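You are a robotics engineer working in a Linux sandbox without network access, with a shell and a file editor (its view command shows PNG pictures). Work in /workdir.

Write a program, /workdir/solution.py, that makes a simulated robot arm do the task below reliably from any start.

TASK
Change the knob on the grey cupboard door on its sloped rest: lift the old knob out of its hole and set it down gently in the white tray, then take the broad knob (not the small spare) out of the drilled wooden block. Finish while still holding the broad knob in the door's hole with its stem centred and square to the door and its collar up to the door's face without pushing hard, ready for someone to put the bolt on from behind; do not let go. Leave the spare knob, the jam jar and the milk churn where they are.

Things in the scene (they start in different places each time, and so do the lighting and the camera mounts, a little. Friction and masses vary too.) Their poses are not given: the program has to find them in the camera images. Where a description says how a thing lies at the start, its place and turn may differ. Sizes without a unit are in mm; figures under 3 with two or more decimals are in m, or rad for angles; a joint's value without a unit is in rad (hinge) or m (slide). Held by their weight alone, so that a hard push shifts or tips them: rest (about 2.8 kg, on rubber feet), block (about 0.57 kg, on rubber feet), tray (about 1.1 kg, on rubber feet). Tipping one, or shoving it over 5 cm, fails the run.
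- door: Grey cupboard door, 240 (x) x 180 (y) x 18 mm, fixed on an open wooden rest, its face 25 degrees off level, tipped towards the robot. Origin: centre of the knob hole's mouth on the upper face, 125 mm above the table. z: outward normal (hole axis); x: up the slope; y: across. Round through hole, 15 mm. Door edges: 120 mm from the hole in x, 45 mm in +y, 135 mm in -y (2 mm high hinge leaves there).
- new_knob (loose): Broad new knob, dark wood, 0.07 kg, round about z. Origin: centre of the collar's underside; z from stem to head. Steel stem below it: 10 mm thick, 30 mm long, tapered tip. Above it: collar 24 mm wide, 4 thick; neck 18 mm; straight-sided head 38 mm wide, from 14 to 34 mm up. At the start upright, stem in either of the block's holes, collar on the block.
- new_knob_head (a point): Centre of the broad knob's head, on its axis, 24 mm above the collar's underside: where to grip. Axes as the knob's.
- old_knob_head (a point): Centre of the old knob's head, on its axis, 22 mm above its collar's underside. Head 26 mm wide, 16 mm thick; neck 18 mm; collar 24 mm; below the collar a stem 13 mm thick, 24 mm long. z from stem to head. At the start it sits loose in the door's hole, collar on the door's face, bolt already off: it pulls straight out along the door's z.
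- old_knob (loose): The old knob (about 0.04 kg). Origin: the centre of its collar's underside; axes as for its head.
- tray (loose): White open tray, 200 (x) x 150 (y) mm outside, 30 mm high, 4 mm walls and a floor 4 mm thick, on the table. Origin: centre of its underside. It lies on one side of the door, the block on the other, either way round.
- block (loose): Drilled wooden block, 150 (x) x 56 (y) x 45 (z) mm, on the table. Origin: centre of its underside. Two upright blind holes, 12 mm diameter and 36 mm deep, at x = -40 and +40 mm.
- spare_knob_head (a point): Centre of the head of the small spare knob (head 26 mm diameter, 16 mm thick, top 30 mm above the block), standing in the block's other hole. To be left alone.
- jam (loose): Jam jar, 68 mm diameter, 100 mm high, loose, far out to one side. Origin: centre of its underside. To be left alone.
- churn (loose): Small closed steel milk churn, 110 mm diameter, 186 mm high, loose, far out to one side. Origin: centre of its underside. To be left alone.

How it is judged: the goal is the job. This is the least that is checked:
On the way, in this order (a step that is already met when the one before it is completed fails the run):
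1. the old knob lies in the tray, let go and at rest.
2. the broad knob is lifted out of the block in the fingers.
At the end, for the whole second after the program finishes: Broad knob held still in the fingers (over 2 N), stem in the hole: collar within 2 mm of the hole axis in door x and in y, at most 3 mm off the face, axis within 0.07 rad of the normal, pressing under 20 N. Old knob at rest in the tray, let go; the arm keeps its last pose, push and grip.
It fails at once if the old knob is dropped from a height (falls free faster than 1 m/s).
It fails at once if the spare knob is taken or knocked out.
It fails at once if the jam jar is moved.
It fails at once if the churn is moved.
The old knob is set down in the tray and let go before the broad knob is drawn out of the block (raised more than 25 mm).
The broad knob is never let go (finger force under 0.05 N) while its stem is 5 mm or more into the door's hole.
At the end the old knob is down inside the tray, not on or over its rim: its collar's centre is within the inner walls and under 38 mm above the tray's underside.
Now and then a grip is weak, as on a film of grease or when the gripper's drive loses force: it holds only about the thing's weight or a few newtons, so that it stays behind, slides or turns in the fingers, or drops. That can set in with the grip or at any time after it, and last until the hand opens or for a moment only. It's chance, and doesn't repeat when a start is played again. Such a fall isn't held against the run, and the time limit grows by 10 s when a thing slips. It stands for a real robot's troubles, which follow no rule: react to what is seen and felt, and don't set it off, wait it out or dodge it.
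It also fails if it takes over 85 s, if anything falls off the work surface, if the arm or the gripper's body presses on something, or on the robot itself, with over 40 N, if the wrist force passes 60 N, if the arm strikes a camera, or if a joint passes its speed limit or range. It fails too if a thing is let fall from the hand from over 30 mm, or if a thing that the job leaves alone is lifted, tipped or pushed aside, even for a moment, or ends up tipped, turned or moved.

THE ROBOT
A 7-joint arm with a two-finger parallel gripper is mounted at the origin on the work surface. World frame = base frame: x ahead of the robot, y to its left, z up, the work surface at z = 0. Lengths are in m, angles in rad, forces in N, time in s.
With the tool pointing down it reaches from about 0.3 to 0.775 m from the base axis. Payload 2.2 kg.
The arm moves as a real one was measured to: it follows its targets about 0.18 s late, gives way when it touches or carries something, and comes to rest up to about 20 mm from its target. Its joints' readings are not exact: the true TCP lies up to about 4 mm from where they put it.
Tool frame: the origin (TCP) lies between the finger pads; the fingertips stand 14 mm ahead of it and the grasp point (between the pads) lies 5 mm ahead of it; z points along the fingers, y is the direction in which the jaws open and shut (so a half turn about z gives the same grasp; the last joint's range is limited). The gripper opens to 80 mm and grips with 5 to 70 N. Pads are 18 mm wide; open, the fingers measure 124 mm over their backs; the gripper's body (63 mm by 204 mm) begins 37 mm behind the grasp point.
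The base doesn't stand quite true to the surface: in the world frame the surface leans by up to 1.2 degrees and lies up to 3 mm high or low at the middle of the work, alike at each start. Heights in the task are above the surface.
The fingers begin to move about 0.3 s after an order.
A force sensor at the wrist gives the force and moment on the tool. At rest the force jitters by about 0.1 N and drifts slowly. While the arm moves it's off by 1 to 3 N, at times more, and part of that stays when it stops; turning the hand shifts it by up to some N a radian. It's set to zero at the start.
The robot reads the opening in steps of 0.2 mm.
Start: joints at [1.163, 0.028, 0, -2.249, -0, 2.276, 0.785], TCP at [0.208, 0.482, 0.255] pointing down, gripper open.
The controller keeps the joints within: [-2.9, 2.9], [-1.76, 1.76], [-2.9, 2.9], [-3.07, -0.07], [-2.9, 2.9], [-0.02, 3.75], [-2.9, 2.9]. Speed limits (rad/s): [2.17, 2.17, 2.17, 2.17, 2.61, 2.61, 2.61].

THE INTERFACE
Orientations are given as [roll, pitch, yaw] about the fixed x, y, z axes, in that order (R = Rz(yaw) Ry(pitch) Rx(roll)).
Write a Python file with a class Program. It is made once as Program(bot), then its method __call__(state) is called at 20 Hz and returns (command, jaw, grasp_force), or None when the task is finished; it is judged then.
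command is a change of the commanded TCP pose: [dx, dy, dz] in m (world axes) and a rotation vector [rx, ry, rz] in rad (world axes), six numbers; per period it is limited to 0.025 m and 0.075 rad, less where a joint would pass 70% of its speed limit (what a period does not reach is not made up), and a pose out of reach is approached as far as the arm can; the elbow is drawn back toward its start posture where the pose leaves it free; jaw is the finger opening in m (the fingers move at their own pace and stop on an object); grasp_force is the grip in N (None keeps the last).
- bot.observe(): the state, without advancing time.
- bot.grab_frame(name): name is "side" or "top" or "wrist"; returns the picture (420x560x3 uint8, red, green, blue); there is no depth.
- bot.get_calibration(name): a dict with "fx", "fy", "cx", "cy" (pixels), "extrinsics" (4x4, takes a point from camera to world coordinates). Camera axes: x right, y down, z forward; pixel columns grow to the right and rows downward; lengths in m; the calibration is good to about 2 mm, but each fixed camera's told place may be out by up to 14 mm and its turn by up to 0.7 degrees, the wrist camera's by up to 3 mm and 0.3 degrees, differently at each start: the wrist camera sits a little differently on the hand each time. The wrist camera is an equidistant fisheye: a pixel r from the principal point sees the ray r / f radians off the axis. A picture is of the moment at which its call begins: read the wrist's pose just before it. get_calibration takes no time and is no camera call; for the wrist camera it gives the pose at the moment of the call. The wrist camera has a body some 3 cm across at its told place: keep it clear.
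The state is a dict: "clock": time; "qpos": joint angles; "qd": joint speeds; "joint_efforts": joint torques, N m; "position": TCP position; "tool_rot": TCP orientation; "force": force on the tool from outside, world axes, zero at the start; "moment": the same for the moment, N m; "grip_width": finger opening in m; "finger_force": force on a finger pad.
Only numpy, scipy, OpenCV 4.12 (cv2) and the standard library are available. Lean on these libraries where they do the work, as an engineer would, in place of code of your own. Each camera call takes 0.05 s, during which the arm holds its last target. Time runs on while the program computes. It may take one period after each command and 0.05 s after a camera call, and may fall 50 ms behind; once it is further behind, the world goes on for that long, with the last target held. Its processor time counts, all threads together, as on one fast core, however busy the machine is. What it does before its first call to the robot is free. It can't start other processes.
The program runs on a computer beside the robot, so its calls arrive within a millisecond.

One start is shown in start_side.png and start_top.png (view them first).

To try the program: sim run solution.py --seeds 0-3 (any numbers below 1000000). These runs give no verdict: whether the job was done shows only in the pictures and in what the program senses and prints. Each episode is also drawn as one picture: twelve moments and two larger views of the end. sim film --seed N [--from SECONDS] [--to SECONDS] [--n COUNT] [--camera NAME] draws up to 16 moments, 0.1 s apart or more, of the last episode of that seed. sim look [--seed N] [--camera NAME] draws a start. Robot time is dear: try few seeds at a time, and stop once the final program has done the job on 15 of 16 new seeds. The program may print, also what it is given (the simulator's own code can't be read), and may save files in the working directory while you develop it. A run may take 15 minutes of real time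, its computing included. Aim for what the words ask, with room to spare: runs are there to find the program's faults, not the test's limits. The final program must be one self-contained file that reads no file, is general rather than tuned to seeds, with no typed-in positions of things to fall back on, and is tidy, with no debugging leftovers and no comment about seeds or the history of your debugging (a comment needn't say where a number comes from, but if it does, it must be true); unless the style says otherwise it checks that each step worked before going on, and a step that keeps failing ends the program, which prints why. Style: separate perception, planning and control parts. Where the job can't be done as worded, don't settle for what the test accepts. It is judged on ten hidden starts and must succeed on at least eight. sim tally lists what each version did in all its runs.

View /workdir/start_side.png

View /workdir/start_top.png

```bash
cd /workdir; ls -la; sim --help; sim run --help; sim look --help; sim film --help; nproc; python3 -V
```

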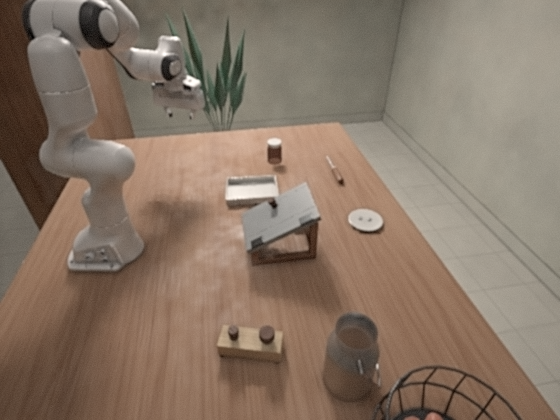

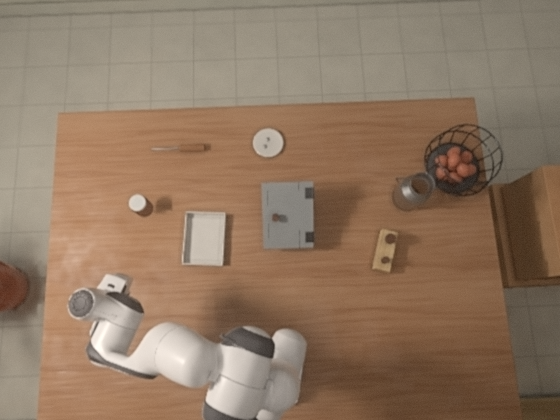

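```text
total 604
drwxr-xr-x  3 agent agent   4096 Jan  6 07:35 .
drwxr-xr-x 23 root  root    4096 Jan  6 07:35 ..
drwxr-xr-x  2 agent agent   4096 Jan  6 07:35 pics
-rw-r--r--  1 agent agent 313420 Jan  1  1970 start_side.png
-rw-r--r--  1 agent agent 289528 Jan  1  1970 start_top.png
usage: sim [-h] {run,look,film,tally} ...

positional arguments:
  {run,look,film,tally}

options:
  -h, --help            show this help message and exit
usage: sim run [-h] [--seeds SEEDS] [--film] program

positional arguments:
  program

options:
  -h, --help     show this help message and exit
  --seeds SEEDS
  --film
usage: sim look [-h] [--seed SEED] [--camera CAMERA]

options:
  -h, --help       show this help message and exit
  --seed SEED
  --camera CAMERA
usage: sim film [-h] [--seed SEED] [--from START] [--to STOP] [--n N]
                [--camera CAMERA]

options:
  -h, --help       show this help message and exit
  --seed SEED
  --from START
  --to STOP
  --n N
  --camera CAMERA
4
Python 3.13.15
```

```bash
cd /workdir; for s in 1 2 3 4 5 6; do sim look --seed $s --camera top; done; sim look --seed 1 --camera wrist; sim look --seed 1; ls -la pics; python3 -c "import cv2,scipy,numpy;print(cv2.__version__,scipy.__version__,numpy.__version__)"; pip list 2>/dev/null; sim tally
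```

```text
picture: /workdir/pics/look_1.png
picture: /workdir/pics/look_2.png
picture: /workdir/pics/look_3.png
picture: /workdir/pics/look_4.png
picture: /workdir/pics/look_5.png
picture: /workdir/pics/look_6.png
picture: /workdir/pics/look_7.png
picture: /workdir/pics/look_8.png
total 2320
drwxr-xr-x 2 agent agent   4096 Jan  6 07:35 .
drwxr-xr-x 3 agent agent   4096 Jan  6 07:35 ..
-rw-r--r-- 1 agent agent 286900 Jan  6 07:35 look_1.png
-rw-r--r-- 1 agent agent 296735 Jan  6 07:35 look_2.png
-rw-r--r-- 1 agent agent 289486 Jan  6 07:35 look_3.png
-rw-r--r-- 1 agent agent 294196 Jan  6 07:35 look_4.png
-rw-r--r-- 1 agent agent 294408 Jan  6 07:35 look_5.png
-rw-r--r-- 1 agent agent 290320 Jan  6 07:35 look_6.png
-rw-r--r-- 1 agent agent 288338 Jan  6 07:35 look_7.png
-rw-r--r-- 1 agent agent 314851 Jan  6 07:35 look_8.png
4.12.0 1.16.1 2.3.5
no runs yet
```

```bash
cd /workdir; for s in 7 8 9 10 11 12; do sim look --seed $s --camera top; done; python3 -c "
import cv2,numpy as np
for name,ids in (('a',[1,2,3,4,5,6]),('b',range(9,15))):
  im=[cv2.imread(f'pics/look_{i}.png') for i in ids]
  cv2.imwrite(f'm{name}.png',np.vstack([np.hstack(im[:3]),np.hstack(im[3:])]))
"
```

View /workdir/ma.png

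View /workdir/mb.png

View /workdir/pics/look_7.png

```text
picture: /workdir/pics/look_9.png
picture: /workdir/pics/look_10.png
picture: /workdir/pics/look_11.png
picture: /workdir/pics/look_12.png
picture: /workdir/pics/look_13.png
picture: /workdir/pics/look_14.png
```

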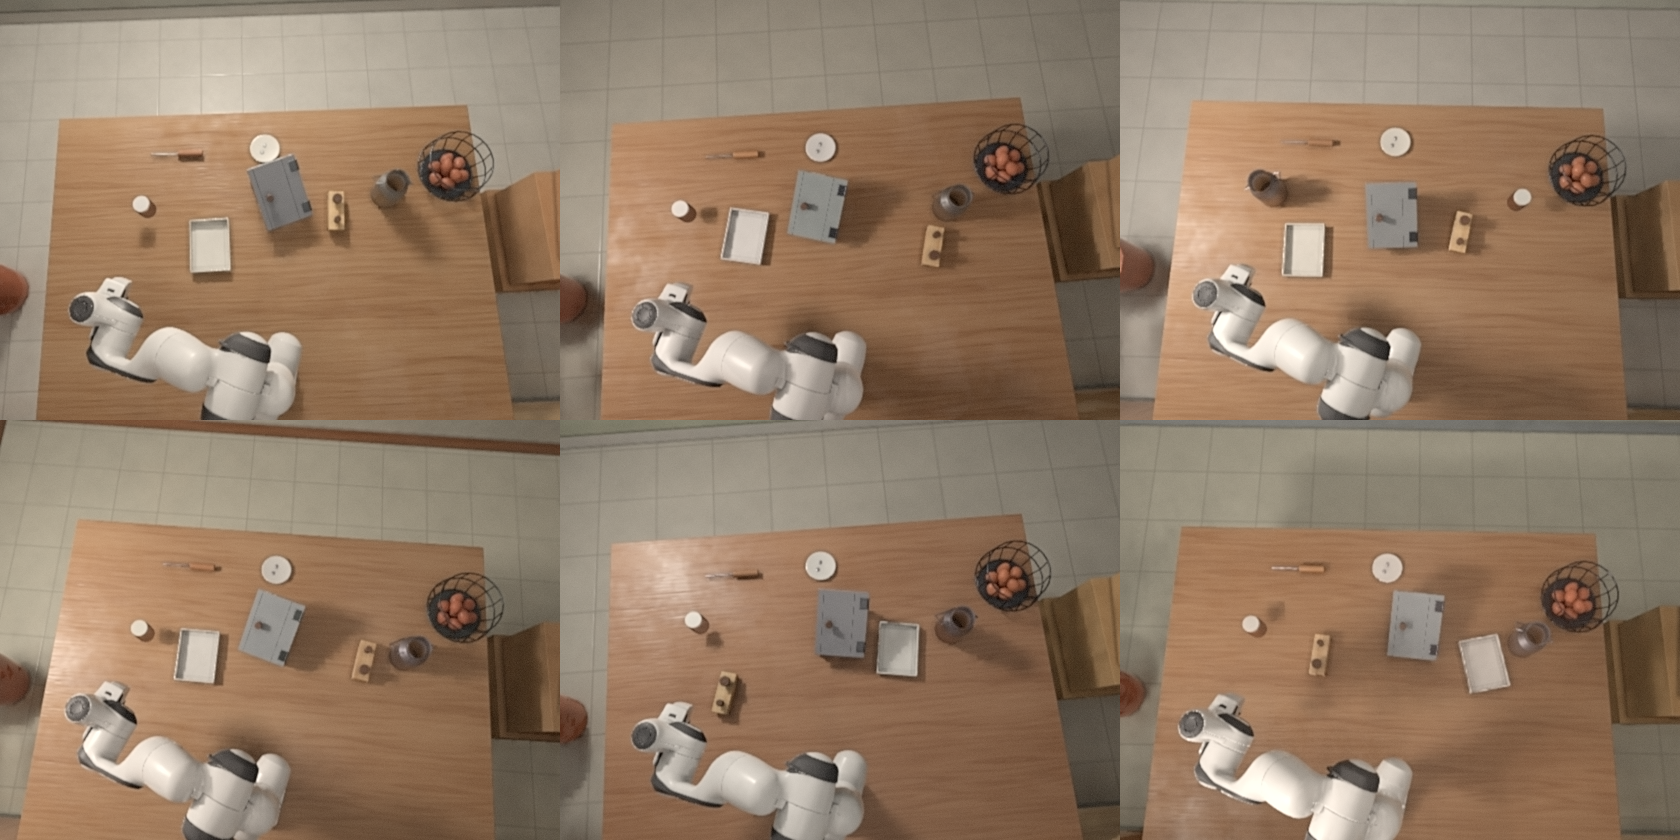

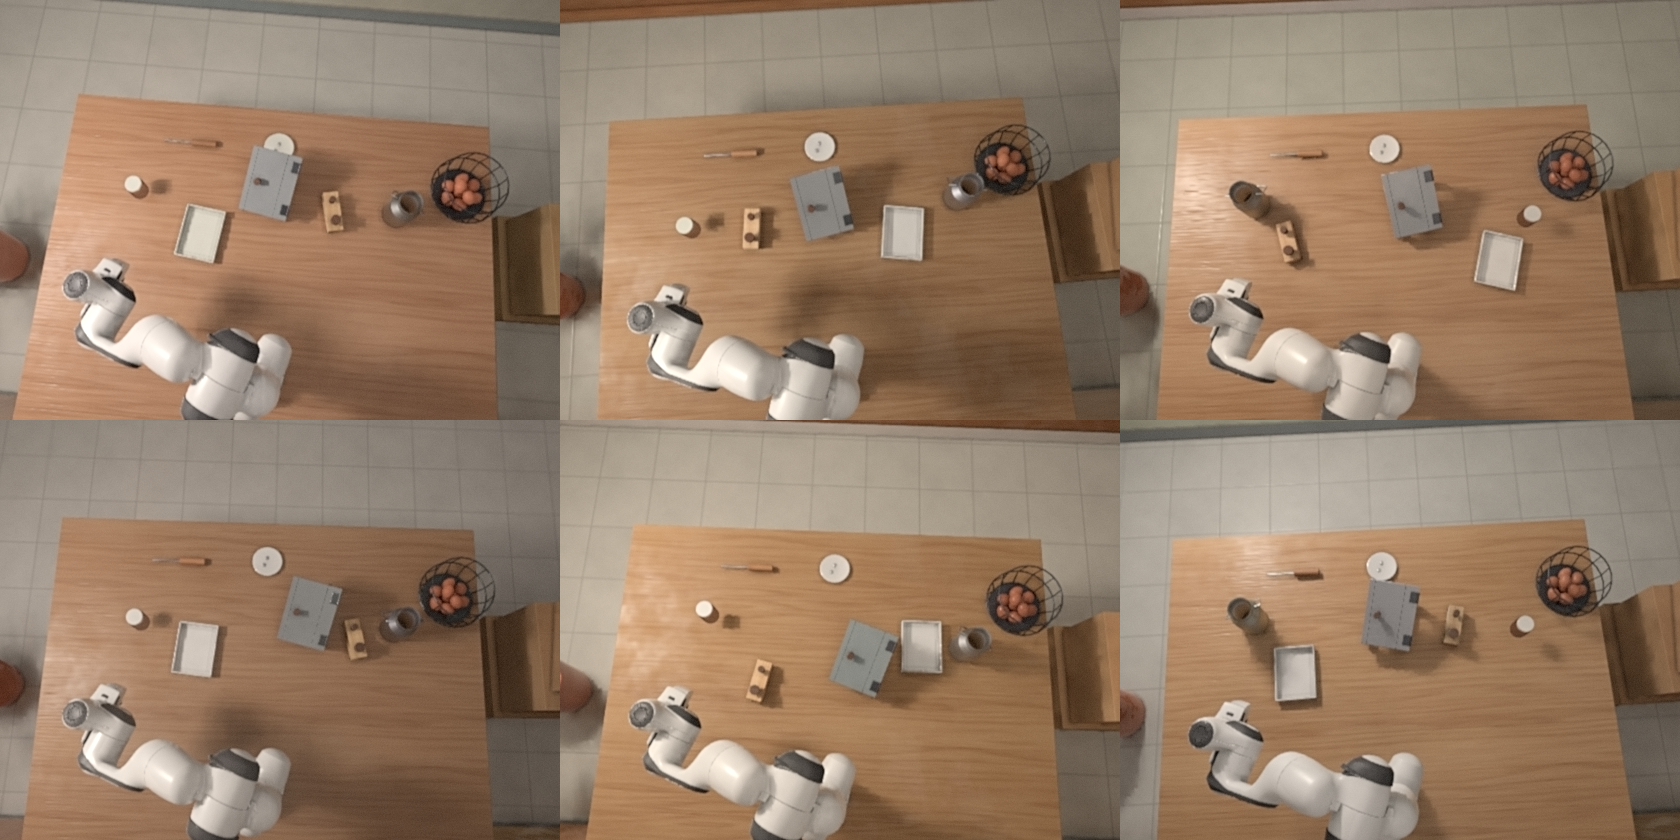

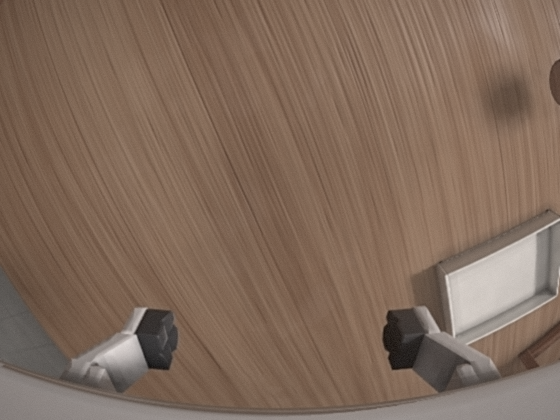

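```bash
cd /workdir; mkdir -p dev data; cat > dev/probe0.py <<'E'
import numpy as np, pickle, time, os
class Program:
    def __init__(s,bot):
        s.bot=bot
        d={'state':bot.observe()}
        for n in ('top','side','wrist'):
            d[n]=(bot.get_calibration(n),bot.grab_frame(n))
        k=len([f for f in os.listdir('/workdir/data') if f.startswith('start')])
        pickle.dump(d,open(f'/workdir/data/start_{time.time_ns()}.pkl','wb'))
        np.set_printoptions(precision=4,suppress=True)
        print(d['state'])
        for n in ('top','side','wrist'): print(n,d[n][0])
    def __call__(s,st): return None
E
sim run dev/probe0.py --seeds 1; ls data; sim tally
```

```text
seed 1: ran (1.45 s)
  peaks (forces smoothed over 0.04 s; joint_speed as a share of its limit): {'wrist_N': 0.03, 'joint_speed': 0.0}
  printed:
    {'clock': 0.0, 'qpos': array([ 1.1629,  0.0323,  0.0001, -2.2493,  0.    ,  2.2766,  0.7854]), 'qd': array([-0.0021, -0.0002,  0.0026,  0.0024,  0.0015,  0.002 ,  0.001 ]), 'joint_efforts': array([ -0.1819, -29.7239,  -0.1411,  21.581 ,   0.4853,   2.4667,
             0.0286]), 'position': array([0.208 , 0.4815, 0.2521]), 'tool_rot': array([-3.1416,  0.0051,  1.163 ]), 'force': array([0., 0., 0.]), 'moment': array([ 0.0036, -0.0083,  0.0024]), 'finger_force': 0.0, 'grip_width': 0.08058499999999999}
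    top {'fx': 427.0888476252524, 'fy': 427.0888476252524, 'cx': 268.6440159563351, 'cy': 218.99082658845083, 'extrinsics': array([[-0.0346, -0.9778,  0.2067,  0.1818],
           [-0.9994,  0.0352, -0.0007,  0.0179],
           [-0.0066, -0.2066, -0.9784,  1.6292],
           [ 0.    ,  0.    ,  0.    ,  1.    ]])}
    side {'fx': 354.4355087291338, 'fy': 354.4355087291338, 'cx': 279.3365493967157, 'cy': 205.83808686983923, 'extrinsics': array([[ 0.9812, -0.1407,  0.1321,  0.3644],
           [-0.1901, -0.5874,  0.7867, -0.9028],
           [-0.0331, -0.797 , -0.6031,  0.7902],
           [ 0.    ,  0.    ,  0.    ,  1.    ]])}
    wrist {'fx': 325.19226210127806, 'fy': 325.19226210127806, 'cx': 280.3271637898849, 'cy': 211.05250788264374, 'extrinsics': array([[ 0.9177, -0.3676, -0.151 ,  0.239 ],
           [-0.3974, -0.8501, -0.3456,  0.5586],
           [-0.0014,  0.3771, -0.9262,  0.3296],
           [ 0.    ,  0.    ,  0.    ,  1.    ]])}
1 run
start_1799220960078047698.pkl
version 1, dev/probe0.py: 1 runs, on seeds 1; peak wrist force 0 N, highest fall 0 mm, largest shift of a thing to be left alone 0 mm
The program as it stands hasn't run.
```

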